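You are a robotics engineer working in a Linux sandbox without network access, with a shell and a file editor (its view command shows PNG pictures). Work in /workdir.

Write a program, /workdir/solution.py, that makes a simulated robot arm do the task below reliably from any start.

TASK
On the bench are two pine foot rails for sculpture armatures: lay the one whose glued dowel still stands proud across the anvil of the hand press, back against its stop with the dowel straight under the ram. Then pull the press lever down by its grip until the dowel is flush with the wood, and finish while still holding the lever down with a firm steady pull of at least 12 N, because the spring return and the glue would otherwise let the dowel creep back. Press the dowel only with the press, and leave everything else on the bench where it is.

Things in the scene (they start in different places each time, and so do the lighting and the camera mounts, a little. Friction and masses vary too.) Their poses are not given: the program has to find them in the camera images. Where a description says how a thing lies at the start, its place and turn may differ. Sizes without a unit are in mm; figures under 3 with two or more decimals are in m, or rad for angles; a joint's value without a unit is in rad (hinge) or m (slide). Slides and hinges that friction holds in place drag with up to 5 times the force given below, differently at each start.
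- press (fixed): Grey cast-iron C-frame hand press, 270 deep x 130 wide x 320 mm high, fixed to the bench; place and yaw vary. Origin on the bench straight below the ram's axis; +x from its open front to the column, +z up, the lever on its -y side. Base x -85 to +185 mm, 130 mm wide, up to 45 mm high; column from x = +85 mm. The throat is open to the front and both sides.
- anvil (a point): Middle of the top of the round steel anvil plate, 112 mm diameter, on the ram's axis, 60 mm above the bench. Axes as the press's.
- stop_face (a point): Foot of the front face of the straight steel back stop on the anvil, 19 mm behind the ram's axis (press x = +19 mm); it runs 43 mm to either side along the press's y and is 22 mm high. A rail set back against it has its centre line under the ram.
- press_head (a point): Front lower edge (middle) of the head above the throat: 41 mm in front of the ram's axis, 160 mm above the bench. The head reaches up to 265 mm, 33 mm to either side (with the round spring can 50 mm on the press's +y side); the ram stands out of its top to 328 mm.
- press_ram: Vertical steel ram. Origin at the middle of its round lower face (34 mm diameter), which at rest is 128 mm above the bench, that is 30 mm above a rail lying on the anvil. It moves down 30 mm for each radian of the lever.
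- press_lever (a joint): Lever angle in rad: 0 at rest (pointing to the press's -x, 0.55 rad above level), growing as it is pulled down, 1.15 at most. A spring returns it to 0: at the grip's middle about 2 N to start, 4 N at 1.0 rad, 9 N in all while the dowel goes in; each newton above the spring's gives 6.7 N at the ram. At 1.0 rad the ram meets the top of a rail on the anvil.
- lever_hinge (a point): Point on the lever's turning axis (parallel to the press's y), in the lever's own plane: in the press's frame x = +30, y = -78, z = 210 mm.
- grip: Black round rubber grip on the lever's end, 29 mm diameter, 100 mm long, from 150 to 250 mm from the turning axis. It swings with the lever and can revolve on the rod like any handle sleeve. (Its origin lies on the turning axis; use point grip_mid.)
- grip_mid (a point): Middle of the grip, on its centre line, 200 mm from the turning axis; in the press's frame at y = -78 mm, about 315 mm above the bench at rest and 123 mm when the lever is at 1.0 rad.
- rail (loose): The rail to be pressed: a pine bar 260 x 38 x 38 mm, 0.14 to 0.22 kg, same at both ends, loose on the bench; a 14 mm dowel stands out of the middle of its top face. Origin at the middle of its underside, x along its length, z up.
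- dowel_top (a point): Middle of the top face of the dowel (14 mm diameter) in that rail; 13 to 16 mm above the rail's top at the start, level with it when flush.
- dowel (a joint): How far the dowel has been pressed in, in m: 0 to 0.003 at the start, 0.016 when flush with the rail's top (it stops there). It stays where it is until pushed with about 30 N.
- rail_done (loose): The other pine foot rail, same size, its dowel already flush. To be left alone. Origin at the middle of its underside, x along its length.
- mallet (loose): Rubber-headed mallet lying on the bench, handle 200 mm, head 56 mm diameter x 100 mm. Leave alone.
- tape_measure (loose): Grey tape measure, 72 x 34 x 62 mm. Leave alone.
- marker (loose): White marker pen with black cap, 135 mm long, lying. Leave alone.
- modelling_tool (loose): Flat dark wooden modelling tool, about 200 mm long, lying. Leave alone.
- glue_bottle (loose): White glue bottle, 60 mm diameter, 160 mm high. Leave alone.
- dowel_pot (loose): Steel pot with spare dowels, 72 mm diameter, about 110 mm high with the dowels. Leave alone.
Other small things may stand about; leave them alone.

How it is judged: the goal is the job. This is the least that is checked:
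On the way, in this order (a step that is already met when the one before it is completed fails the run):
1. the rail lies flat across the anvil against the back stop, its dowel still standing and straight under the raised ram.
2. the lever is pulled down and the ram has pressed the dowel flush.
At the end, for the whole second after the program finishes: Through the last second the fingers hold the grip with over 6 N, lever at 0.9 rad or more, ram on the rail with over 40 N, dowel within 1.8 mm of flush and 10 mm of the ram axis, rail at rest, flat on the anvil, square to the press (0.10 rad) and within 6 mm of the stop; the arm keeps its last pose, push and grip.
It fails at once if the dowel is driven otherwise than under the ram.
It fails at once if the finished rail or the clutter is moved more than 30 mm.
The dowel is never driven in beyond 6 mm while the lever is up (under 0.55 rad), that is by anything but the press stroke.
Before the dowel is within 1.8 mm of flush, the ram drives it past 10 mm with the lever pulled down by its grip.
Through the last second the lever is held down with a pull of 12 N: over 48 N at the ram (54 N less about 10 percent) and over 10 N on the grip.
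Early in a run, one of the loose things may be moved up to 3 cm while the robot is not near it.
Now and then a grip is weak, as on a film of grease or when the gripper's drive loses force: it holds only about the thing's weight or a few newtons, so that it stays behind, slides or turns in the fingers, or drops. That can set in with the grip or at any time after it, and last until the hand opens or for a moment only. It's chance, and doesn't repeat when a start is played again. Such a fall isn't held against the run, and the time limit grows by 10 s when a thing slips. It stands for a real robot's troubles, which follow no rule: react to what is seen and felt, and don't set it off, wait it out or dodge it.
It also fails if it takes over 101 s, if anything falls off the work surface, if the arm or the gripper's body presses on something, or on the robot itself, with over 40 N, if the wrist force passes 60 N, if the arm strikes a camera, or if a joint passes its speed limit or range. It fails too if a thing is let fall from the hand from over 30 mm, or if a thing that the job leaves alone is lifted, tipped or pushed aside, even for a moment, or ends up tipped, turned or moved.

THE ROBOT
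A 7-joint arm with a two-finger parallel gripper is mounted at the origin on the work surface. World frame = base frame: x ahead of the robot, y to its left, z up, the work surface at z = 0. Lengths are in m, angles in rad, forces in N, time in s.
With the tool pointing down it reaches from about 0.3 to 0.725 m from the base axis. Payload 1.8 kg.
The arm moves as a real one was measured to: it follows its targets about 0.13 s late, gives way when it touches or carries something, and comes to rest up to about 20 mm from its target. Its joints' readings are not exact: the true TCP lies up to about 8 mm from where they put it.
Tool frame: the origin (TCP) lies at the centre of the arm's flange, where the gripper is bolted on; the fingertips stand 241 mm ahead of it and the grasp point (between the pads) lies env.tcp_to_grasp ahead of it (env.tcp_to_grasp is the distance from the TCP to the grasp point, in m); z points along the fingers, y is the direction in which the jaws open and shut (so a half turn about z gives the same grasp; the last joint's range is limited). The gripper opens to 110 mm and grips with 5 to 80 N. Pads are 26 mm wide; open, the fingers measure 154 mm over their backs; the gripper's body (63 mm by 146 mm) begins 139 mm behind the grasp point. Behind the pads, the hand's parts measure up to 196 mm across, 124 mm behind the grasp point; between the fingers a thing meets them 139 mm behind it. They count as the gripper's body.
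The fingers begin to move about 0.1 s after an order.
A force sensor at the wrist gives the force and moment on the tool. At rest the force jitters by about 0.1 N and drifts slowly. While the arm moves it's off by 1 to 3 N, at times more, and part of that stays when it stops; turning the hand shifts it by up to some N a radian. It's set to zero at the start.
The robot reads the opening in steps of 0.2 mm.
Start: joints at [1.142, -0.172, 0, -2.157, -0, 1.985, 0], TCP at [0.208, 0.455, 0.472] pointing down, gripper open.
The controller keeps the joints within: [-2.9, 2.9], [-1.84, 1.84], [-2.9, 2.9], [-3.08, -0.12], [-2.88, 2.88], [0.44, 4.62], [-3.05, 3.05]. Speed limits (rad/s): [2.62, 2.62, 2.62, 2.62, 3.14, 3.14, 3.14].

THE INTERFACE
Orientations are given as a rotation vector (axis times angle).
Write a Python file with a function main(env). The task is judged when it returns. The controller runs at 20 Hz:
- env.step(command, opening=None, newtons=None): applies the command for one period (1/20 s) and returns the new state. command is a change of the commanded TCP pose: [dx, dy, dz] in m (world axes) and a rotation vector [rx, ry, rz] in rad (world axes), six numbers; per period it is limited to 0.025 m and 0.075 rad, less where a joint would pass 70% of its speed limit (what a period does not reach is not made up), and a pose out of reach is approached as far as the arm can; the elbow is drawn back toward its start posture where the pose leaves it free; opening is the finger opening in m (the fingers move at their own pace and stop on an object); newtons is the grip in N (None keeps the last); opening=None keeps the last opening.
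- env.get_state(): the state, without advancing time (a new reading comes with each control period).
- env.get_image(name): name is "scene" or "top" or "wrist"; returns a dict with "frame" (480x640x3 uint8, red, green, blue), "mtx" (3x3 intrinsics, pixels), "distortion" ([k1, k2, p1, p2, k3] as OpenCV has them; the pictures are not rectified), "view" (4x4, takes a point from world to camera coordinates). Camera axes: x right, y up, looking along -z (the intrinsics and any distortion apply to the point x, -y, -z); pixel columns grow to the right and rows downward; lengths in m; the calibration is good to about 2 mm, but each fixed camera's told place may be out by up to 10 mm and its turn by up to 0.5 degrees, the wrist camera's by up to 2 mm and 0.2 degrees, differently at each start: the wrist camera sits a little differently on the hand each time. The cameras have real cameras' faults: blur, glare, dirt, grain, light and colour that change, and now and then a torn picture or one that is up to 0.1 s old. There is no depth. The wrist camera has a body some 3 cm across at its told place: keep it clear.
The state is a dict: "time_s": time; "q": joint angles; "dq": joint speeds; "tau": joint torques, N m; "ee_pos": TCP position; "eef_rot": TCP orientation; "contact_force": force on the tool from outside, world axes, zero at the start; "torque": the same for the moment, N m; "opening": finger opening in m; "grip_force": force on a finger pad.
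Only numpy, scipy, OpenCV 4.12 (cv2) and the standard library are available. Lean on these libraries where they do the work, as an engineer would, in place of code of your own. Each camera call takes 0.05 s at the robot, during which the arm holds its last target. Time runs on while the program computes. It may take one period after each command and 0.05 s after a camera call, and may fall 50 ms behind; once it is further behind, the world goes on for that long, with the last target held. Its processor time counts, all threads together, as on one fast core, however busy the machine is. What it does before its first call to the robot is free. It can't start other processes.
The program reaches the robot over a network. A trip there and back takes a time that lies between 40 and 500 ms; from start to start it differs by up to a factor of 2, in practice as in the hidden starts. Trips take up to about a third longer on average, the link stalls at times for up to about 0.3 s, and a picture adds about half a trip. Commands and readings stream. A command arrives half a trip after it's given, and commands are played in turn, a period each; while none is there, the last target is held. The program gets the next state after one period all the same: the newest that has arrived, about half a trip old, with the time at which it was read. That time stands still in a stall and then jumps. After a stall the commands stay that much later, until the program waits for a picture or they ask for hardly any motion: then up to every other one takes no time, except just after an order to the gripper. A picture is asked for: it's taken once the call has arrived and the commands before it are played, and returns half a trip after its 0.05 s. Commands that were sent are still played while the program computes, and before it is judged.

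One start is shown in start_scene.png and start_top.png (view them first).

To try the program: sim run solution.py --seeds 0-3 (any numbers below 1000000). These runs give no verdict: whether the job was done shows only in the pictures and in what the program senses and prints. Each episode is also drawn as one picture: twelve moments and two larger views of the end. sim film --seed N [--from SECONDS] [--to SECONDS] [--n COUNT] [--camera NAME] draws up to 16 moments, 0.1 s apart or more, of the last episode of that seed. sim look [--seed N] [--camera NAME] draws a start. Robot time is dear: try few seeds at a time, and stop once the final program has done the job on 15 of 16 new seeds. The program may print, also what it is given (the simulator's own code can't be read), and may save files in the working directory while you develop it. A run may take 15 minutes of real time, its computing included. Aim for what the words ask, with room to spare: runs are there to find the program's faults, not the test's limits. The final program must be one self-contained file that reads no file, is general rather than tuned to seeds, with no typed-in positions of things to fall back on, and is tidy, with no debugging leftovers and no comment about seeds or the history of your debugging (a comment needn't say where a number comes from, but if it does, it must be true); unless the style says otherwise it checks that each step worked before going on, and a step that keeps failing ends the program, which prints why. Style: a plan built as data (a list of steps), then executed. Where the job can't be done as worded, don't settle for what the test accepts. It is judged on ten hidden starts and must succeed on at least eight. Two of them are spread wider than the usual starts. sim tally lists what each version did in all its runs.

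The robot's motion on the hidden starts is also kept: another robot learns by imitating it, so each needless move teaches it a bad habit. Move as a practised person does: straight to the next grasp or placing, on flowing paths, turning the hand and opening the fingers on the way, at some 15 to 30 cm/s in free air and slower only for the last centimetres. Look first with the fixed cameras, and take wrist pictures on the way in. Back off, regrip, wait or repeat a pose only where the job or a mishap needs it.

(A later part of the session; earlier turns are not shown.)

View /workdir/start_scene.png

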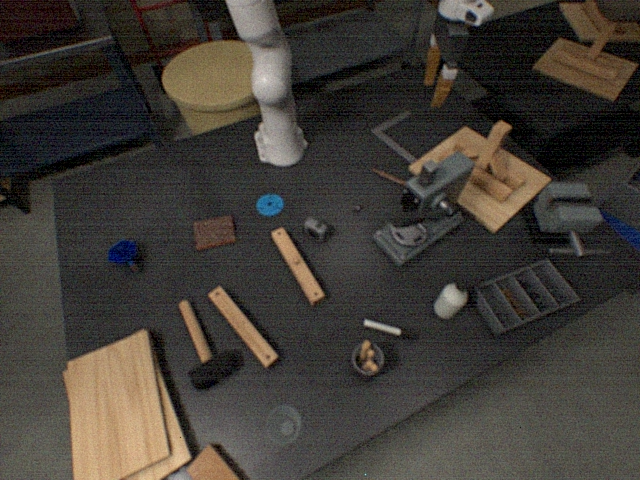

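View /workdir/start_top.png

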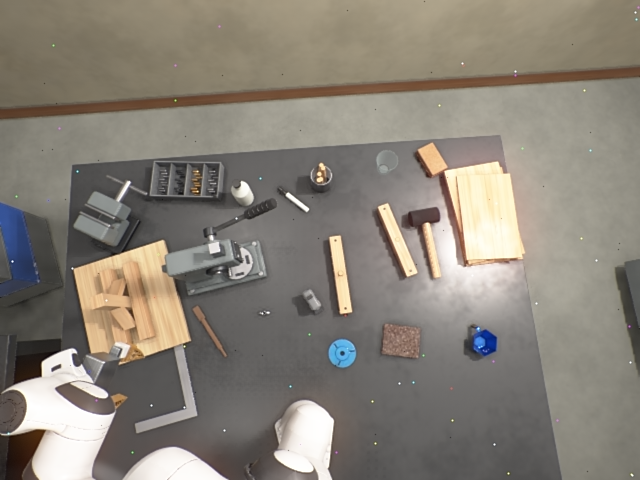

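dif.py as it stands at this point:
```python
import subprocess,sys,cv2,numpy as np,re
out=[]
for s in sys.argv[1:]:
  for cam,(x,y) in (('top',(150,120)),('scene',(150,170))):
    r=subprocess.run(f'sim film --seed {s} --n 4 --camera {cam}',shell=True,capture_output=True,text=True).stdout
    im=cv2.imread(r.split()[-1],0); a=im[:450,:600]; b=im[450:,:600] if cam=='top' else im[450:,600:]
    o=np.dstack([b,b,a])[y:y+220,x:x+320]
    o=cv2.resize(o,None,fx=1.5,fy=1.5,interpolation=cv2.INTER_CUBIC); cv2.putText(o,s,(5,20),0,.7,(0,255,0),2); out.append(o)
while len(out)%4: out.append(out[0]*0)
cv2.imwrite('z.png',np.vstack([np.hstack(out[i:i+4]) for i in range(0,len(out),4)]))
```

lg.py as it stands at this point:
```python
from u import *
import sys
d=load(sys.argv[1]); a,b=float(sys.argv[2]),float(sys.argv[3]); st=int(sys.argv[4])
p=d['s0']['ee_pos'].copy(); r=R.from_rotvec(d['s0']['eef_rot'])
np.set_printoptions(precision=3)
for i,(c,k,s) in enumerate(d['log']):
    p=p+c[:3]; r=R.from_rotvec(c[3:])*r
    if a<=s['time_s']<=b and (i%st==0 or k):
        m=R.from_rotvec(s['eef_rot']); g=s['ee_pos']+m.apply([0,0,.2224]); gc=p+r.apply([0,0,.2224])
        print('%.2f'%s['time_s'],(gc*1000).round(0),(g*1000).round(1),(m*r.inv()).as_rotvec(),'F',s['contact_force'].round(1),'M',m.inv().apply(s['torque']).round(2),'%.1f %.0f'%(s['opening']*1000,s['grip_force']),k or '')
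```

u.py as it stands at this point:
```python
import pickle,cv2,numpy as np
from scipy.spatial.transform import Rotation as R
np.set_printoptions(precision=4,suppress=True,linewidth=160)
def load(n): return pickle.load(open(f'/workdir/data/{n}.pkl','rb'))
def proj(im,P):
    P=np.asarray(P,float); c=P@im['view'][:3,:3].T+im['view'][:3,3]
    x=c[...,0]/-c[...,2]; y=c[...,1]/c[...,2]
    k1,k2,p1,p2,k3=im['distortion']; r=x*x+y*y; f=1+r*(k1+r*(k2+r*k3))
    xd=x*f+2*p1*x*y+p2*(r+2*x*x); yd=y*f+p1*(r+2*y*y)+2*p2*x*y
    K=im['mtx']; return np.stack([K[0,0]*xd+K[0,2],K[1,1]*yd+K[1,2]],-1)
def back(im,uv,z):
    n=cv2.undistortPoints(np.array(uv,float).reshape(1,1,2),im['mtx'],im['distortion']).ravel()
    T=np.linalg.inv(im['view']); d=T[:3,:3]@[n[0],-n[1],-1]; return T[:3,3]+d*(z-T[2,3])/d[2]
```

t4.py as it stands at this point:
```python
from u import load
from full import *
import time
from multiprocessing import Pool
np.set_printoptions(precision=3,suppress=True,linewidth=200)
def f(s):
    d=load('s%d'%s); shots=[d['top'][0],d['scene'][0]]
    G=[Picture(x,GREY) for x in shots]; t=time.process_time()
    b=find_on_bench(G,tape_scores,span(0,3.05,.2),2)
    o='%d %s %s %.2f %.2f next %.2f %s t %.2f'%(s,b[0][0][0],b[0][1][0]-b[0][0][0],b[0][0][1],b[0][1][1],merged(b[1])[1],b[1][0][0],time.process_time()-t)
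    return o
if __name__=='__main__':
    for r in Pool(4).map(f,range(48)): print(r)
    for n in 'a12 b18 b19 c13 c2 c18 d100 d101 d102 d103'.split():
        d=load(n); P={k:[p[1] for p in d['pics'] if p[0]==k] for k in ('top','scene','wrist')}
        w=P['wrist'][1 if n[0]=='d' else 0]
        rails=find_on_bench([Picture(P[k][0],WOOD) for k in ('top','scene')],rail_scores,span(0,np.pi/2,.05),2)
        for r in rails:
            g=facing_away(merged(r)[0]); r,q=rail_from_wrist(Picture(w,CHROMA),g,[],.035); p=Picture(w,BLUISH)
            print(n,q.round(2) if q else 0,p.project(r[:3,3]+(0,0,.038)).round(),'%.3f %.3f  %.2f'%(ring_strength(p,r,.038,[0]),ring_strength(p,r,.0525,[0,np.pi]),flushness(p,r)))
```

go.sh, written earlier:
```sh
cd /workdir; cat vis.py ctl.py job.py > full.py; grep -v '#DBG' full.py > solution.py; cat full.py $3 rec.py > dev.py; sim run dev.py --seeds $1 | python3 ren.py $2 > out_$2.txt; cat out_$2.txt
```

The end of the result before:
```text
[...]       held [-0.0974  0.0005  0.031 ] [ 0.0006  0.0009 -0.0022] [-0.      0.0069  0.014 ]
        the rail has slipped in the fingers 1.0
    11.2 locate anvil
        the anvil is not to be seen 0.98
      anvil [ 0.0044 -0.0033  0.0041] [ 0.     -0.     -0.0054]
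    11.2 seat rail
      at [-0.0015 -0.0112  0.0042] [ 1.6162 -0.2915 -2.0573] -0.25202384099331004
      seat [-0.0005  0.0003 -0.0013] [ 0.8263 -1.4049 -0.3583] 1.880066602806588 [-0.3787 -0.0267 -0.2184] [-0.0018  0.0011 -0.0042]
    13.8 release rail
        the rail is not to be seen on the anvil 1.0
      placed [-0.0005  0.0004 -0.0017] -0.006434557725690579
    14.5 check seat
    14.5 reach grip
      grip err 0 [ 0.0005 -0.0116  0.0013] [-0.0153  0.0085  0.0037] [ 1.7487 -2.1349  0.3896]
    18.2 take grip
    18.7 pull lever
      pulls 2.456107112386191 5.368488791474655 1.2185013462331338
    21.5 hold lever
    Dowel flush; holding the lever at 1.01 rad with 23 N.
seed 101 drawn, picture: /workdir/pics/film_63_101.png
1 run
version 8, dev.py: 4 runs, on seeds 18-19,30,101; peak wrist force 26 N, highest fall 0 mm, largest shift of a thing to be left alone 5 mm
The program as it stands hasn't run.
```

```bash
cd /workdir; python3 dif.py 18 19; cp z.png z2.png; python3 lg.py e19 6.2 10.4 2; sim film --seed 19 --from 7 --to 10.5 --n 12 --camera wrist
```

View /workdir/z2.png

```text
6.28 [ 326. -153.   99.] [ 299.7 -145.   163.7] [ 0.01  -0.04   0.032] F [-0.3 -1.2 -0.5] M [ 0.   -0.51  0.01] 53.0 0 
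6.37 [ 328. -152.   91.] [ 306.4 -147.2  153.4] [ 0.009 -0.046  0.027] F [ 0.5 -1.4  1.2] M [-0.01 -0.5   0.02] 53.0 0 
6.48 [ 329. -151.   85.] [ 314.9 -147.9  136.2] [ 0.012 -0.045  0.019] F [ 0.8 -0.1 -0.2] M [ 0.   -0.44  0.01] 53.0 0 
6.58 [ 329. -150.   81.] [ 319.1 -146.7  121.6] [ 0.017 -0.038  0.015] F [-0.4  0.9  1.9] M [ 0.04 -0.43  0.  ] 53.0 0 
6.68 [ 330. -150.   78.] [ 321.4 -144.7  105.9] [ 0.021 -0.022  0.012] F [ 1.5 -0.4 -1.1] M [ 0.04 -0.46  0.01] 53.0 0 
6.73 [ 332. -151.   76.] [ 321.9 -143.9   99.9] [ 0.023 -0.013  0.011] F [ 1.1  0.5 -1.3] M [ 0.06 -0.47  0.01] 53.0 0 
6.88 [ 333. -151.   76.] [ 322.9 -143.    86.9] [0.022 0.007 0.01 ] F [-0.1  0.4 -0.7] M [ 0.07 -0.44  0.01] 53.0 0 
6.96 [ 335. -152.   76.] [ 323.4 -143.2   82.9] [0.021 0.018 0.01 ] F [ 0.9 -0.5 -0.5] M [ 0.07 -0.4   0.01] 53.0 0 
7.03 [ 337. -153.   77.] [ 324.  -143.5   80.3] [0.02  0.026 0.01 ] F [ 1.  -0.  -0.7] M [ 0.08 -0.42  0.02] 53.0 0 
7.18 [ 339. -153.   74.] [ 326.1 -144.7   76.8] [0.016 0.029 0.011] F [ 0.1 -0.1 -0.1] M [ 0.08 -0.42  0.03] 53.0 0 
7.28 [ 341. -154.   69.] [ 327.4 -145.5   76.1] [0.013 0.029 0.011] F [ 0.4 -0.5 -0.6] M [ 0.07 -0.43  0.02] 53.0 0 
7.38 [ 342. -154.   65.] [ 329.5 -146.4   76.4] [0.01  0.024 0.012] F [ 0.2 -0.3  0.3] M [ 0.07 -0.42 -0.  ] 53.0 0 
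7.47 [ 343. -154.   60.] [ 331.4 -147.    77. ] [0.009 0.017 0.012] F [ 0.3 -0.6  0.5] M [ 0.05 -0.45  0.01] 53.0 0 
7.56 [ 343. -154.   54.] [ 333.7 -147.7   77.2] [0.008 0.007 0.012] F [ 0.2 -0.5 -0.1] M [ 0.06 -0.45  0.02] 53.0 0 
7.67 [ 343. -153.   49.] [ 336.5 -148.8   75.2] [ 0.008 -0.007  0.011] F [ 0.  -0.7  0.2] M [ 0.06 -0.47  0.01] 53.0 0 
7.74 [ 343. -153.   44.] [ 337.6 -149.1   72.8] [ 0.01  -0.016  0.01 ] F [ 0.3 -0.5 -0.3] M [ 0.04 -0.47  0.01] 53.0 0 
7.87 [ 343. -153.   39.] [ 338.7 -148.7   66.7] [ 0.013 -0.022  0.008] F [-0.3 -0.7  0.2] M [ 0.04 -0.5   0.  ] 53.0 0 
7.97 [ 342. -153.   36.] [ 339.  -147.9   60.8] [ 0.017 -0.023  0.007] F [ 0.4 -1.  -0.2] M [ 0.04 -0.45  0.02] 53.0 0 
8.07 [ 343. -153.   34.] [ 338.4 -146.9   54.2] [ 0.02  -0.02   0.007] F [ 0.3 -0.8  0.3] M [ 0.04 -0.48  0.02] 53.0 0 
8.18 [ 343. -154.   35.] [ 337.9 -146.9   48.4] [ 0.021 -0.013  0.007] F [-0.2 -0.9  1.2] M [-0.1  -0.47 -0.01] 53.0 0 
8.25 [ 344. -154.   35.] [ 337.8 -147.3   45.3] [ 0.021 -0.008  0.006] F [-0.  -0.9  0.6] M [-0.09 -0.47  0.  ] 53.0 0 
8.37 [ 344. -154.   35.] [ 337.8 -148.1   40.6] [0.018 0.    0.007] F [-0.2 -0.9  0.1] M [-0.03 -0.43  0.01] 53.0 0 
8.47 [ 345. -154.   35.] [ 337.6 -148.9   37.4] [0.014 0.009 0.007] F [ 0.3 -0.9  0.3] M [-0.04 -0.45  0.01] 53.0 0 
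8.53 [ 346. -154.   35.] [ 337.7 -149.4   36.3] [0.012 0.014 0.008] F [ 0.4 -0.8 -0.1] M [-0.01 -0.44  0.  ] 53.0 0 {'opening': 0.0, 'newtons': 75}
8.59 [ 346. -154.   35.] [ 337.9 -150.    35.7] [0.01  0.015 0.008] F [ 0.4 -0.8  0.2] M [ 0.02 -0.44  0.  ] 53.0 0 
8.68 [ 346. -154.   35.] [ 338.4 -150.5   35.4] [0.009 0.015 0.008] F [ 0.1 -0.6  0.1] M [ 0.06 -0.44  0.01] 53.0 0 
8.78 [ 346. -154.   35.] [ 339.1 -150.7   35.6] [0.009 0.013 0.008] F [ 0.3 -0.5  0.1] M [ 0.02 -0.46 -0.  ] 53.0 0 
8.87 [ 346. -154.   35.] [ 340.  -150.7   36. ] [0.009 0.01  0.008] F [-0.2 -0.6 -0.2] M [-0.   -0.47 -0.  ] 53.0 0 
8.96 [ 346. -154.   35.] [ 340.7 -150.7   36.4] [0.009 0.008 0.008] F [ 0.6  0.2 -1.2] M [ 0.13 -0.29  0.13] 35.5 75 
9.08 [ 346. -154.   40.] [ 340.7 -150.7   36.3] [0.008 0.008 0.008] F [-0.3  0.1  0.1] M [ 0.16 -0.6   0.  ] 35.5 75 
9.18 [ 346. -153.   50.] [ 340.8 -150.7   36.3] [0.006 0.01  0.008] F [-0.3 -0.   0.2] M [ 0.14 -0.59  0.01] 35.5 75 
9.26 [ 346. -153.   69.] [ 340.7 -150.8   36.3] [0.005 0.012 0.008] F [-0.2  0.1  0. ] M [ 0.15 -0.58 -0.  ] 35.5 75 
9.37 [ 346. -153.   90.] [ 340.8 -150.8   36.3] [0.004 0.013 0.008] F [-0.2  0.1  0.1] M [ 0.16 -0.59 -0.02] 35.5 75 
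9.47 [ 346. -152.  107.] [ 340.8 -150.9   36.4] [0.002 0.014 0.008] F [ 0.5  0.6 -1.4] M [ 0.26 -0.52 -0.02] 35.5 75 
9.54 [ 346. -152.  116.] [ 340.2 -152.    36.8] [-0.001  0.019  0.007] F [ 0.3 -0.1 -2.2] M [ 0.21 -0.47  0.  ] 35.5 75 
9.68 [ 351. -143.  121.] [ 338.  -156.2   45.5] [-0.019  0.048  0.008] F [ 0.1  0.8 -3.8] M [ 0.09 -0.86 -0.  ] 35.5 75 
9.78 [ 360. -127.  124.] [ 338.6 -158.2   61. ] [-0.033  0.068  0.   ] F [-0.3 -0.4 -1.5] M [ 0.13 -0.8   0.01] 35.5 75 
9.85 [ 372. -107.  126.] [ 340.9 -158.3   74.3] [-0.039  0.071 -0.012] F [-0.   0.1 -0.8] M [ 0.17 -0.7   0.01] 35.5 75 
9.95 [382. -89. 127.] [ 344.8 -157.1   93.4] [-0.035  0.052 -0.025] F [ 0.7 -0.7 -1.9] M [ 0.08 -0.64  0.  ] 35.5 75 
10.06 [393. -71. 127.] [ 348.9 -152.6  108.2] [-0.026  0.027 -0.034] F [-0.5 -1.7 -2. ] M [-0.02 -0.81  0.04] 35.5 75 
10.18 [404. -53. 127.] [ 356.9 -140.5  118.3] [-0.016  0.004 -0.031] F [-1.6 -2.7 -0.3] M [-0.18 -0.7   0.03] 35.5 75 
10.25 [415. -34. 128.] [ 361.6 -129.1  120.5] [-0.011 -0.003 -0.032] F [-2.7 -1.6 -3.1] M [-0.16 -0.93  0.01] 35.5 75 
10.38 [426. -15. 128.] [371.3 -98.8 123.5] [ 0.001 -0.008 -0.023] F [-0.8 -1.3 -2.4] M [ 0.07 -0.9   0.02] 35.5 75 
picture: /workdir/pics/part_24_19.png
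```

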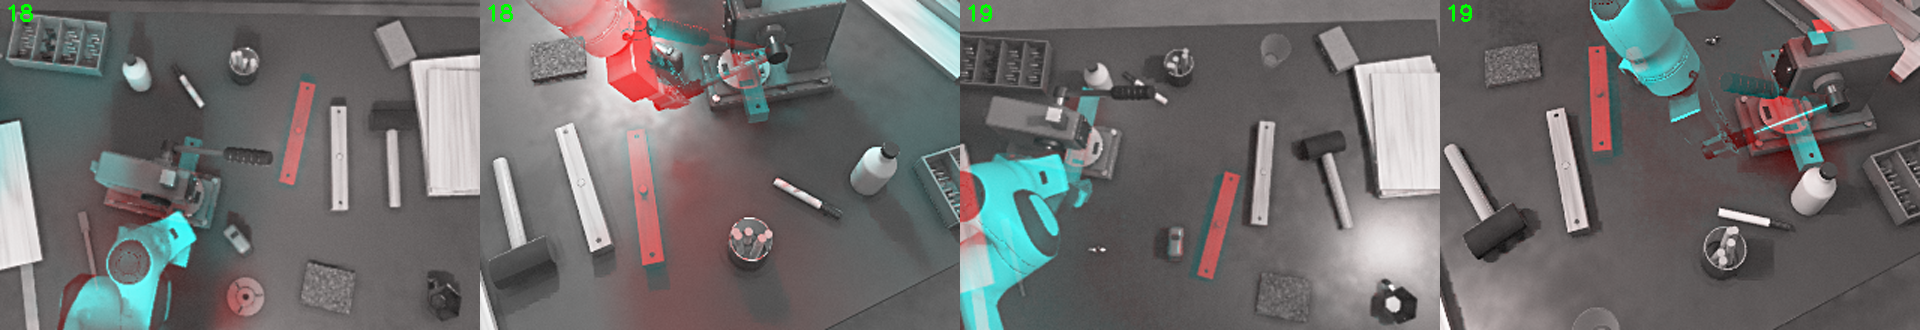

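```bash
cd /workdir; cat > t5.py <<'E'
from u import load
from full import *
np.set_printoptions(precision=3,suppress=True,linewidth=200)
d0=load('s0'); s=d0['state']; M=d0['wrist'][0]['view']@pose(s['ee_pos'],s['eef_rot'])@pose((0,0,.2224))
ims=[]
for n,k in (('e19',1),('b19',0),('d103',1),('d101',5),('d103',2),('a12',1)):
    d=load(n); P={c:[p[1] for p in d['pics'] if p[0]==c] for c in ('top','scene','wrist')}
    G=[Picture(P[c][0],GREY) for c in ('top','scene')]
    rails=find_on_bench([Picture(P[c][0],WOOD) for c in ('top','scene')],rail_scores,span(0,np.pi/2,.05),2)
    g,sc=merged(find_on_bench(G,tape_scores,span(0,3.05,.2),1,[(merged(r)[0],.15,.04) for r in rails])[0])
    w=P['wrist'][k]; pic=Picture(w,GREY); hand=inv(w['view'])@M
    grid=span(g[0,3],.02,.0015),span(g[1,3],.02,.0015),span(yaw_of(g),.2,.05)
    loc=np.c_[apply(inv(hand)@g,TAPE_OUTLINE[:,:3]),np.arange(len(TAPE_OUTLINE))]
    e=TAPE_OUTLINE[unhidden(loc,apply(inv(hand),pic.eye),finger_boxes(.058))[:,3].astype(int)]
    m=EdgeMatcher(pic,*grid[:2],.045,True); pl,q=peak(np.array([m.score(e,y) for y in grid[2]]),*grid)
    print(n,g[:2,3],sc,len(e),len(TAPE_OUTLINE),pl[:2]-g[:2,3],q)
    im=w['frame'][:,:,::-1].copy()
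    for T,c in ((g,(255,0,0)),(flat(*pl),(0,255,255))):
        for u in pic.project(apply(T,e[:,:3])): cv2.circle(im,tuple(np.int32(u)),2,c,-1)
    ims.append(im)
cv2.imwrite('z.png',np.vstack([np.hstack(ims[:3]),np.hstack(ims[3:])]))
E
python3 t5.py
```

View /workdir/z.png

```text
e19 [ 0.371 -0.075] 0.6548778712749481 36 36 [ 0.005 -0.006] 0.7931954860687256
b19 [ 0.371 -0.075] 0.6530609726905823 36 36 [ 0.005 -0.007] 0.8444744944572449
d103 [0.865 0.279] 0.34657612442970276 36 36 [-0.019 -0.02 ] 0.0
d101 [ 0.38  -0.034] 0.8311626613140106 5 36 [0.002 0.003] 0.8838178515434265
d103 [0.865 0.279] 0.34657612442970276 36 36 [-0.019 -0.02 ] 0.0
a12 [ 0.328 -0.063] 0.7882854342460632 6 36 [-0.014 -0.005] 0.8606464266777039
```

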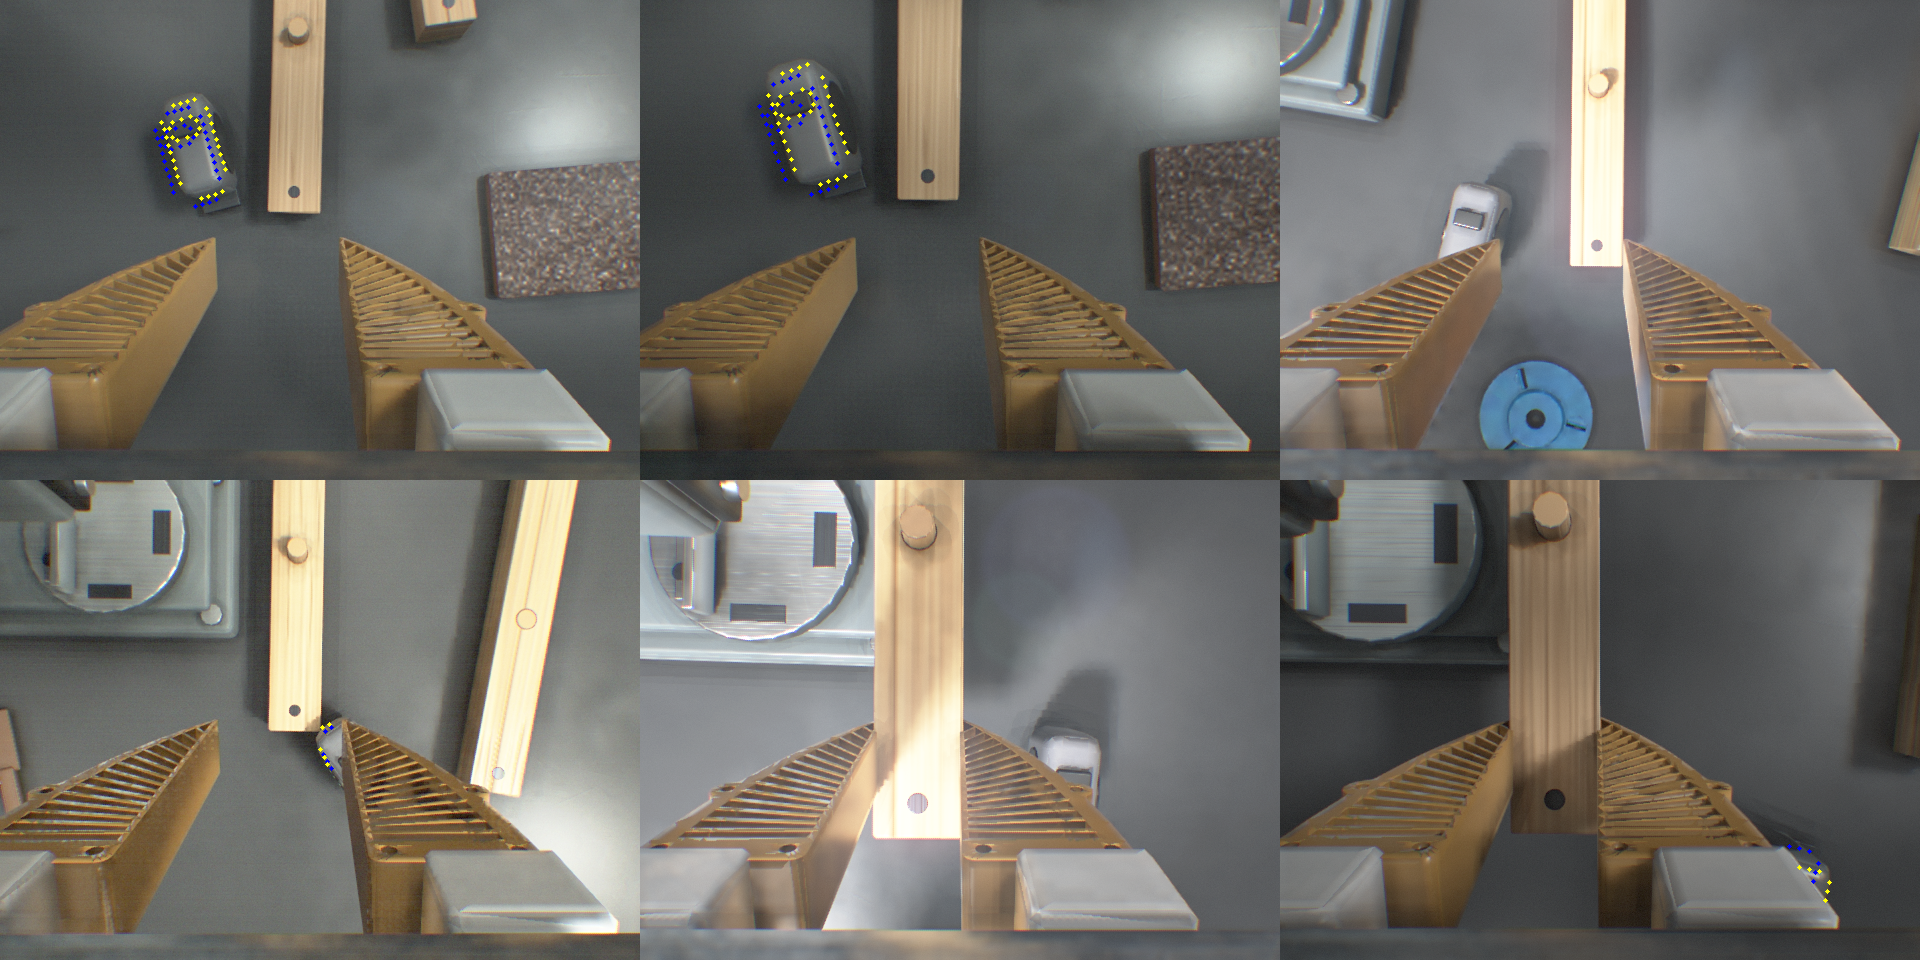

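```bash
cd /workdir; cat > t4.py <<'E'
from u import load
from full import *
import time
from multiprocessing import Pool
np.set_printoptions(precision=3,suppress=True,linewidth=200)
SIDE=TAPE_OUTLINE[:26]; SL=TAPE_OUTLINE[26:]
def ts2(picture,xs,ys,yaws):
    m=EdgeMatcher(picture,xs,ys,0.04,signed=True)
    return np.array([0.7*np.abs(m.score(SIDE,y))+0.3*m.score(SL,y) for y in yaws])
def ts3(picture,xs,ys,yaws):
    m=EdgeMatcher(picture,xs,ys,0.04,signed=True)
    return np.array([0.25*(np.abs(m.score(SIDE[:9],y))+np.abs(m.score(SIDE[9:18],y)))+0.15*np.abs(m.score(SIDE[18:],y))+0.35*m.score(SL,y) for y in yaws])
def f(n):
    d=load(n)
    shots=[d['top'][0],d['scene'][0]] if n[0]=='s' else [[p[1] for p in d['pics'] if p[0]==c][0] for c in ('top','scene')]
    G=[Picture(x,GREY) for x in shots]
    rails=find_on_bench([Picture(x,WOOD) for x in shots],rail_scores,span(0,np.pi/2,.05),2)
    pr=merged(find_on_bench(G,press_scores,span(np.pi/2,.9,.06))[0])[0]
    tk=[(merged(r)[0],.15,.04) for r in rails]+[(pr@pose((.05,0,0)),.15,.08)]
    o=n
    for fn in (tape_scores,ts2,ts3):
        b=find_on_bench(G,fn,span(0,3.05,.2),1,tk)[0]; p=b[0][0]
        o+=' | %s %s %.2f %.2f'%('ok ' if .27<p[0]<.45 and -.14<p[1]<.03 else 'BAD',p[:2],b[0][1],b[1][1])
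    return o
if __name__=='__main__':
    for r in Pool(4).map(f,['s%d'%s for s in range(48)]+['d100','d101','d102','d103']): print(r)
E
OMP_NUM_THREADS=1 python3 t4.py | awk '/BAD/ || ($7+$8)<1.2'; python3 -c "
from u import *
d=load('d103'); cv2.imwrite('z.png',np.hstack([p[1]['frame'][:,:,::-1] for p in d['pics'][1:3]]))"
```

View /workdir/z.png

```text
s0 | BAD [0.442 0.059] 0.84 0.30 | BAD [0.442 0.059] 0.84 0.30 | BAD [0.822 0.276] 0.30 0.30
s2 | ok  [ 0.317 -0.02 ] 0.86 0.27 | ok  [ 0.318 -0.02 ] 0.83 0.34 | ok  [ 0.316 -0.022] 0.82 0.36
s4 | ok  [ 0.353 -0.06 ] 0.85 0.50 | ok  [ 0.353 -0.06 ] 0.85 0.49 | ok  [ 0.353 -0.06 ] 0.83 0.49
s6 | BAD [ 0.76  -0.126] 0.32 0.61 | ok  [ 0.333 -0.055] 0.62 0.33 | BAD [ 0.79  -0.117] 0.43 0.56
s12 | ok  [ 0.326 -0.06 ] 0.88 0.70 | ok  [ 0.326 -0.06 ] 0.88 0.70 | ok  [ 0.326 -0.06 ] 0.87 0.68
s14 | ok  [ 0.337 -0.09 ] 0.90 0.65 | ok  [ 0.337 -0.09 ] 0.89 0.65 | ok  [ 0.337 -0.09 ] 0.89 0.64
s18 | ok  [ 0.348 -0.11 ] 0.88 0.38 | ok  [ 0.348 -0.11 ] 0.87 0.38 | ok  [ 0.348 -0.11 ] 0.87 0.36
s21 | ok  [ 0.403 -0.057] 0.66 0.59 | ok  [ 0.403 -0.057] 0.67 0.59 | BAD [ 0.8   -0.084] 0.49 0.53
s22 | ok  [ 0.367 -0.038] 0.69 0.66 | BAD [0.823 0.255] 0.24 0.30 | BAD [ 0.837 -0.097] 0.58 0.65
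s25 | ok  [ 0.366 -0.04 ] 0.81 0.70 | ok  [ 0.366 -0.04 ] 0.81 0.69 | ok  [ 0.366 -0.04 ] 0.80 0.71
s27 | ok  [ 0.373 -0.04 ] 0.87 0.72 | ok  [ 0.373 -0.04 ] 0.86 0.71 | ok  [ 0.373 -0.04 ] 0.86 0.70
s32 | ok  [ 0.377 -0.08 ] 0.86 0.71 | ok  [ 0.377 -0.08 ] 0.85 0.71 | ok  [ 0.377 -0.08 ] 0.84 0.71
s33 | BAD [0.842 0.256] 0.34 0.35 | ok  [ 0.368 -0.028] 0.76 0.36 | BAD [ 0.8   -0.148] 0.62 0.54
s44 | ok  [ 0.377 -0.09 ] 0.91 0.66 | ok  [ 0.377 -0.09 ] 0.91 0.65 | ok  [ 0.377 -0.09 ] 0.90 0.65
s45 | ok  [ 0.382 -0.125] 0.90 0.25 | ok  [ 0.381 -0.125] 0.88 0.46 | ok  [ 0.381 -0.125] 0.87 0.46
s46 | BAD [ 0.808 -0.162] 0.50 0.54 | ok  [ 0.368 -0.105] 0.86 0.42 | ok  [ 0.368 -0.105] 0.84 0.44
s47 | ok  [ 0.363 -0.08 ] 0.89 0.76 | ok  [ 0.363 -0.08 ] 0.89 0.76 | ok  [ 0.363 -0.08 ] 0.88 0.78
d100 | BAD [0.78  0.244] 0.35 0.34 | BAD [0.78  0.245] 0.40 0.40 | BAD [ 0.793 -0.08 ] 0.43 0.40
d103 | BAD [0.868 0.27 ] 0.37 0.32 | BAD [0.868 0.27 ] 0.37 0.31 | ok  [ 0.334 -0.033] 0.87 0.53
```

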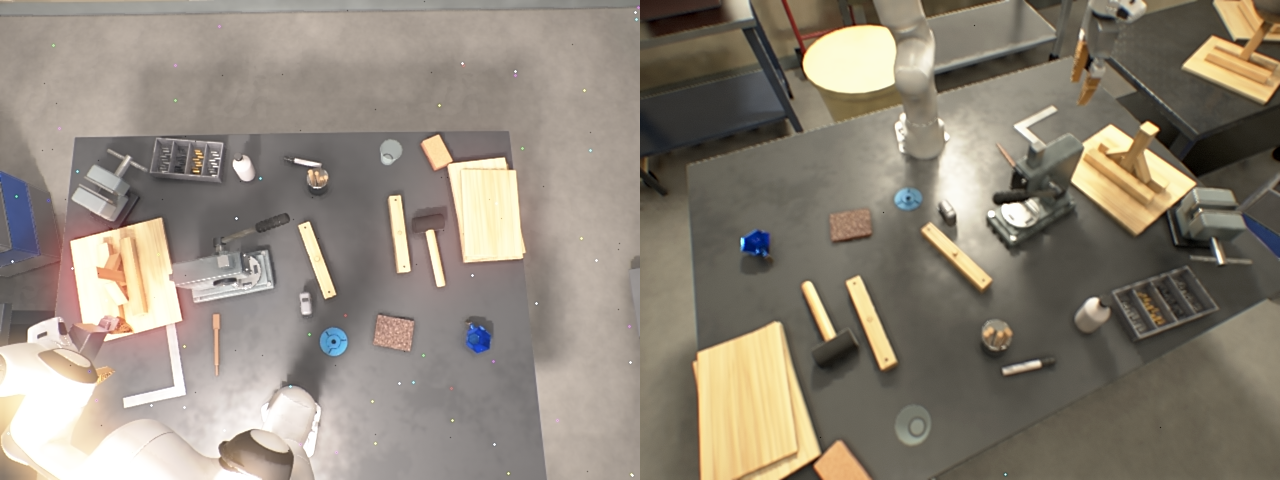

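```bash
cd /workdir && cat go.sh && wc -l *.py && cat vis.py
```

```bash
cd /workdir && cat ctl.py
```

```bash
cd /workdir && cat job.py
```

```bash
cd /workdir && cat t4.py t5.py rec.py u.py show.py dif.py; sim tally | tail -30
```

```text
cd /workdir; cat vis.py ctl.py job.py > full.py; grep -v '#DBG' full.py > solution.py; cat full.py $3 rec.py > dev.py; sim run dev.py --seeds $1 | python3 ren.py $2 > out_$2.txt; cat out_$2.txt
   351 ctl.py
  1184 dev.py
    10 dif.py
  1166 full.py
     8 grab.py
    35 idn.py
    27 idn2.py
   524 job.py
    10 lg.py
    10 mont.py
    18 rec.py
     8 ren.py
     7 show.py
  1143 solution.py
    34 survey.py
    31 t1.py
    18 t2.py
    28 t3.py
    26 t4.py
    21 t5.py
    13 u.py
   291 vis.py
    17 z.py
  4980 total
import collections
import itertools

import cv2
import numpy as np
from scipy.interpolate import BSpline, interp1d
from scipy.optimize import least_squares
from scipy.spatial.transform import Rotation, Slerp

cv2.setNumThreads(1)
MM = 1e-3

# ------------------------------------------------------------------ poses


def pose(xyz=(0, 0, 0), rotvec=(0, 0, 0)):
    """4x4 transform from a translation and a rotation vector."""
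    T = np.eye(4)
    T[:3, :3] = cv2.Rodrigues(np.array(rotvec, float))[0]
    T[:3, 3] = xyz
    return T


def flat(x, y, yaw, z=0.0):
    return pose((x, y, z), (0, 0, yaw))


def inv(T):
    return np.linalg.inv(T)


def apply(T, points):
    return np.asarray(points) @ T[:3, :3].T + T[:3, 3]


def turn(A, B):
    """Rotation vector (world axes) that takes A's orientation to B's."""
    return Rotation.from_matrix(B[:3, :3] @ A[:3, :3].T).as_rotvec()


def yaw_of(T):
    return np.arctan2(T[1, 0], T[0, 0])


# ------------------------------------------------------------------ shapes
# An edge model has one row per point: x, y, z and the edge's level normal,
# which points to the brighter side where that is known.

RAIL_HALF, RAIL_SIDE, DOWEL_TOP = 0.130, 0.038, 0.0525
ANVIL_Z = 0.060
HINGE = np.array([0.030, -0.078, 0.210])
LEVER_RISE, GRIP_RADIUS, LEVER_FLUSH = 0.55, 0.200, 1.0

# Boxes (low corner, high corner) around the press's parts, in its frame.
PRESS_BOXES = MM * np.array([
    [(-85, -65, 0), (185, 65, 24)],       # base plate
    [(-70, -50, 24), (170, 50, 44)],      # plinth
    [(85, -33, 44), (160, 33, 160)],      # column
    [(-41, -33, 160), (160, 33, 264)],    # head
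    [(-3, 33, 177), (63, 50, 243)],       # spring can
    [(-14, -14, 128), (14, 14, 327)],     # ram
])


def line(a, b, z, step):
    """Edge from a to b (mm) whose normal points to the left."""
    a, b = np.array(a, float), np.array(b, float)
    length = np.linalg.norm(b - a)
    n = max(1, round(length / step))
    xy = a + np.outer((np.arange(n) + 0.5) / n, b - a)
    normal = np.array([a[1] - b[1], b[0] - a[0]]) / length
    return np.c_[xy * MM, np.full(n, z * MM), np.tile(normal, (n, 1))]


def rectangle(x0, x1, y0, y1, z, step):
    corners = [(x0, y0), (x1, y0), (x1, y1), (x0, y1)]
    return np.vstack([line(corners[i - 1], corners[i], z, step) for i in range(4)])


def circle(x, y, z, radius, n):
    a = np.arange(n) * 2 * np.pi / n
    out = np.c_[np.cos(a), np.sin(a)]
    return np.c_[((x, y) + radius * out) * MM, np.full(n, z * MM), -out]


def dark(edges):
    """The same outline, darker inside than outside."""
    return edges * (1, 1, 1, -1, -1)


def anvil_edges(step):
    """The plate's bevelled rim and its three dark slots."""
    slots = [(-46.2, -34.3, -15, 15), (-19.5, 10.2, 36.5, 46.4), (-19.5, 10.2, -48.4, -34.6)]
    return np.vstack([circle(0, 0, 60, 55.4, round(350 / step))]
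                     + [dark(rectangle(*s, 60, step * 0.7)) for s in slots])


PRESS_OUTLINE = np.vstack([
    anvil_edges(9),
    rectangle(-85, 185, -65, 65, 24.5, 16),
    rectangle(-35, 159, -32, 32, 264.5, 11),
    rectangle(-14, 14, -14, 14, 328, 6),
    *[circle(x, y, 32, 7, 6) for x in (-72, 172) for y in (-52, 52)],
])
ANVIL_DETAIL = anvil_edges(3)


def unhidden(edges, eye, boxes):
    """The edge points that no box hides from the eye (all in one frame)."""
    points = edges[:, None, :3]
    ray = eye - points + 1e-9
    t0, t1 = (boxes[:, 0] - points) / ray, (boxes[:, 1] - points) / ray
    enter, leave = np.minimum(t0, t1).max(2), np.maximum(t0, t1).min(2)
    return edges[~((leave > np.maximum(enter, 0.0) + 0.003) & (enter < 1)).any(1)]


# ------------------------------------------------------------------ pictures

GREY = (0.33, 0.34, 0.33)
WOOD, CHROMA = (0.9, 0.4, -0.5), (1.0, 0.3, -0.9)    # pine against the bench, and against steel
BLUISH = (0.0, 0.3, 0.7)                             # the last to be overexposed on pine


class Picture:
    """A calibrated camera picture, reduced to one channel by a colour mix."""

    def __init__(self, shot, mix):
        self.view, self.mtx, self.distortion = shot["view"], shot["mtx"], shot["distortion"]
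        self.eye = inv(self.view)[:3, 3]
        frame = shot["frame"].astype(np.float32)
        self.image = cv2.GaussianBlur(cv2.transform(frame, np.float32([mix])), (0, 0), 0.7)

    def project(self, points):
        c = apply(self.view, points)
        x, y = -c[..., 0] / c[..., 2], c[..., 1] / c[..., 2]
        k1, k2, p1, p2, k3 = self.distortion
        r = x * x + y * y
        radial = 1 + r * (k1 + r * (k2 + r * k3))
        u = x * radial + 2 * p1 * x * y + p2 * (r + 2 * x * x)
        v = y * radial + p1 * (r + 2 * y * y) + 2 * p2 * x * y
        return np.stack([self.mtx[0, 0] * u + self.mtx[0, 2], self.mtx[1, 1] * v + self.mtx[1, 2]], -1)

    def sample(self, pixels):
        """Values at a 2-D array of pixels; NaN outside the picture."""
        return cv2.remap(self.image, pixels.astype(np.float32), None, cv2.INTER_LINEAR,
                         borderValue=np.nan)

    def plane(self, T, xs, ys, z):
        """The picture as seen on the plane at height z of frame T; indexed [y, x]."""
        X, Y = np.meshgrid(xs, ys)
        return self.sample(self.project(apply(T, np.dstack([X, Y, np.full_like(X, z)]))))


class EdgeMatcher:
    """Scores level edge models at every place of a grid on the bench."""
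    BINS = 24

    def __init__(self, picture, xs, ys, reach, signed):
        self.picture, self.xs, self.ys, self.signed = picture, xs, ys, signed
        self.cell = xs[1] - xs[0]
        self.pad = int(reach / self.cell) + 2
        self.layers = {}

    def layer(self, z):
        """Per edge direction, how well the picture's gradient at height z agrees with it."""
        if z not in self.layers:
            xs, ys = (v[0] + self.cell * np.arange(-self.pad, len(v) + self.pad) for v in (self.xs, self.ys))
            plane = self.picture.plane(np.eye(4), xs, ys, z)
            gx, gy = np.nan_to_num(cv2.Sobel(plane, -1, 1, 0)), np.nan_to_num(cv2.Sobel(plane, -1, 0, 1))
            size = np.hypot(gx, gy)
            noise = np.median(size[size > 0][::7]) if size.any() else 0
            size = np.hypot(size, np.float32(4 * noise + 6))
            gx, gy = gx / size, gy / size
            if not self.signed:
                gx, gy = gx * gx - gy * gy, 2 * gx * gy
            angles = np.arange(self.BINS) * 2 * np.pi / self.BINS
            self.layers[z] = [cv2.addWeighted(gx, np.cos(a), gy, np.sin(a), 0) for a in angles]
        return self.layers[z]

    def score(self, edges, yaw):
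        """Mean agreement (up to 1) of the model, turned by yaw, at each place."""
        cells = np.rint(apply(flat(0, 0, yaw), edges[:, :3])[:, :2] / self.cell).astype(int) + self.pad
        angle = (np.arctan2(edges[:, 4], edges[:, 3]) + yaw) * (1 if self.signed else 2)
        bins = np.rint(angle * self.BINS / (2 * np.pi)).astype(int) % self.BINS
        h, w = len(self.ys), len(self.xs)
        total = np.zeros((h, w), np.float32)
        for (i, j), b, z in zip(cells.tolist(), bins.tolist(), edges[:, 2].tolist()):
            total += self.layer(z)[b][j:j + h, i:i + w]
        return total / max(len(edges), 1)


def span(centre, half, step):
    n = round(half / step)
    return centre + step * np.arange(-n, n + 1)


def peak(volume, xs, ys, yaws):
    k, j, i = np.unravel_index(np.argmax(volume), volume.shape)
    return np.array([xs[i], ys[j], yaws[k]]), float(volume[k, j, i])


def press_scores(picture, xs, ys, yaws):
    matcher = EdgeMatcher(picture, xs, ys, 0.2, signed=False)
    volume = []
    for yaw in yaws:
        eye = apply(inv(flat(xs.mean(), ys.mean(), yaw)), picture.eye)
        volume.append(matcher.score(unhidden(PRESS_OUTLINE, eye, PRESS_BOXES[2:]), yaw))
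    return np.array(volume)


# A rail's outline follows the upper or the lower edge of each side face.
RAIL_FACES = [[line(a, b, z, step) for z in (38, 0)] for a, b, step in [
    ((-130, -19), (130, -19), 16), ((130, 19), (-130, 19), 16),
    ((130, -19), (130, 19), 8), ((-130, 19), (-130, -19), 8)]]


def rail_scores(picture, xs, ys, yaws):
    matcher = EdgeMatcher(picture, xs, ys, 0.135, signed=True)
    volume = []
    for yaw in yaws:
        a, b, c, d = (np.maximum(matcher.score(upper, yaw), 0.9 * matcher.score(lower, yaw))
                      for upper, lower in RAIL_FACES)
        volume.append(0.6 * np.minimum(a, b) + 0.2 * (c + d))
    return np.array(volume)


BENCH_X, BENCH_Y = span(0.56, 0.31, 0.005), span(-0.08, 0.48, 0.005)


def find_on_bench(pictures, scores, yaws, count=1, taken=()):
    """The best `count` places for a model in the fixed cameras, which may disagree by some
    2 cm; each as an (x, y, yaw) and a score per camera. `taken` lists (pose, half length,
    half width) of patches to leave out."""
    slack = np.ones((5, 5), np.uint8)
    volume = sum(np.array([cv2.dilate(s, slack) for s in scores(p, BENCH_X, BENCH_Y, yaws)])
                 for p in pictures)
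    cells = np.dstack(np.meshgrid(BENCH_X, BENCH_Y, 0))
    found, taken = [], list(taken)
    for _ in range(count):
        for frame, *halves in taken:
            volume[:, (np.abs(apply(inv(frame), cells)[..., :2]) < halves).all(2)] = -1
        (x, y, yaw), _ = peak(volume, BENCH_X, BENCH_Y, yaws)
        grid = span(x, 0.024, 0.002), span(y, 0.024, 0.002), span(yaw, 0.06, 0.015)
        found.append([peak(scores(p, *grid), *grid) for p in pictures])
        taken = [(flat(x, y, yaw), 0.2, 0.04)]
    return found


def merged(sightings):
    """Pose and score from the cameras' separate sightings of one thing."""
    places, scores = zip(*sightings)
    return flat(*np.average(places, axis=0, weights=np.maximum(scores, 0.01) ** 2)), np.mean(scores)


def dowel_mark(picture, rail):
    """How much the middle of a rail's top differs from the grain beside it, in a fixed
    camera: a standing dowel shows its side and its shadow."""
    top = picture.plane(rail, span(0, 0.07, 0.002), span(0, 0.012, 0.002), RAIL_SIDE)
    top = np.nan_to_num(top)
    rest = cv2.GaussianBlur(top - np.median(top, axis=1, keepdims=True), (0, 0), 1.0)
    return float(rest[:, 25:46].std() / (np.median(top) + 1))


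POT_RIM = np.vstack([circle(0, 0, 80, 37.5, 24), dark(circle(0, 0, 80, 32, 24))])


def pot_scores(picture, xs, ys, _):
    return EdgeMatcher(picture, xs, ys, 0.04, signed=True).score(POT_RIM, 0)[None]


# The bottle's outline for an eye toward -x: foot, flanks and shoulder.
BOTTLE_OUTLINE = np.vstack([circle(0, 0, 0, 30, 24)[7:18], circle(0, 0, 100, 30, 24)[[3, 4, 5, 19, 20, 21]]]
                           + [circle(0, 0, z, 30, 4)[1::2] for z in (0, 25, 50, 75, 100)] * 2)


def bottle_scores(picture, xs, ys, _):
    matcher = EdgeMatcher(picture, xs, ys, 0.035, signed=True)
    X, Y = np.meshgrid(xs - picture.eye[0], ys - picture.eye[1])
    sector = np.rint(np.arctan2(Y, X) / 0.15)
    return sum(matcher.score(BOTTLE_OUTLINE, 0.15 * k) * (sector == k) for k in np.unique(sector))[None]


# The tape measure stands on edge: its rounded outline and the dark slider on top.
TAPE_OUTLINE = np.vstack([line((-26, -17), (26, -17), 50, 6), line((26, 17), (-26, 17), 50, 6),
                          line((36, -11), (36, 11), 38, 6), line((-36, 11), (-36, -11), 38, 6),
                          dark(rectangle(4, 17, -10, 10, 62, 6))])


def tape_scores(picture, xs, ys, yaws):
    matcher = EdgeMatcher(picture, xs, ys, 0.04, signed=True)
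    return np.array([matcher.score(TAPE_OUTLINE, yaw) for yaw in yaws])
```

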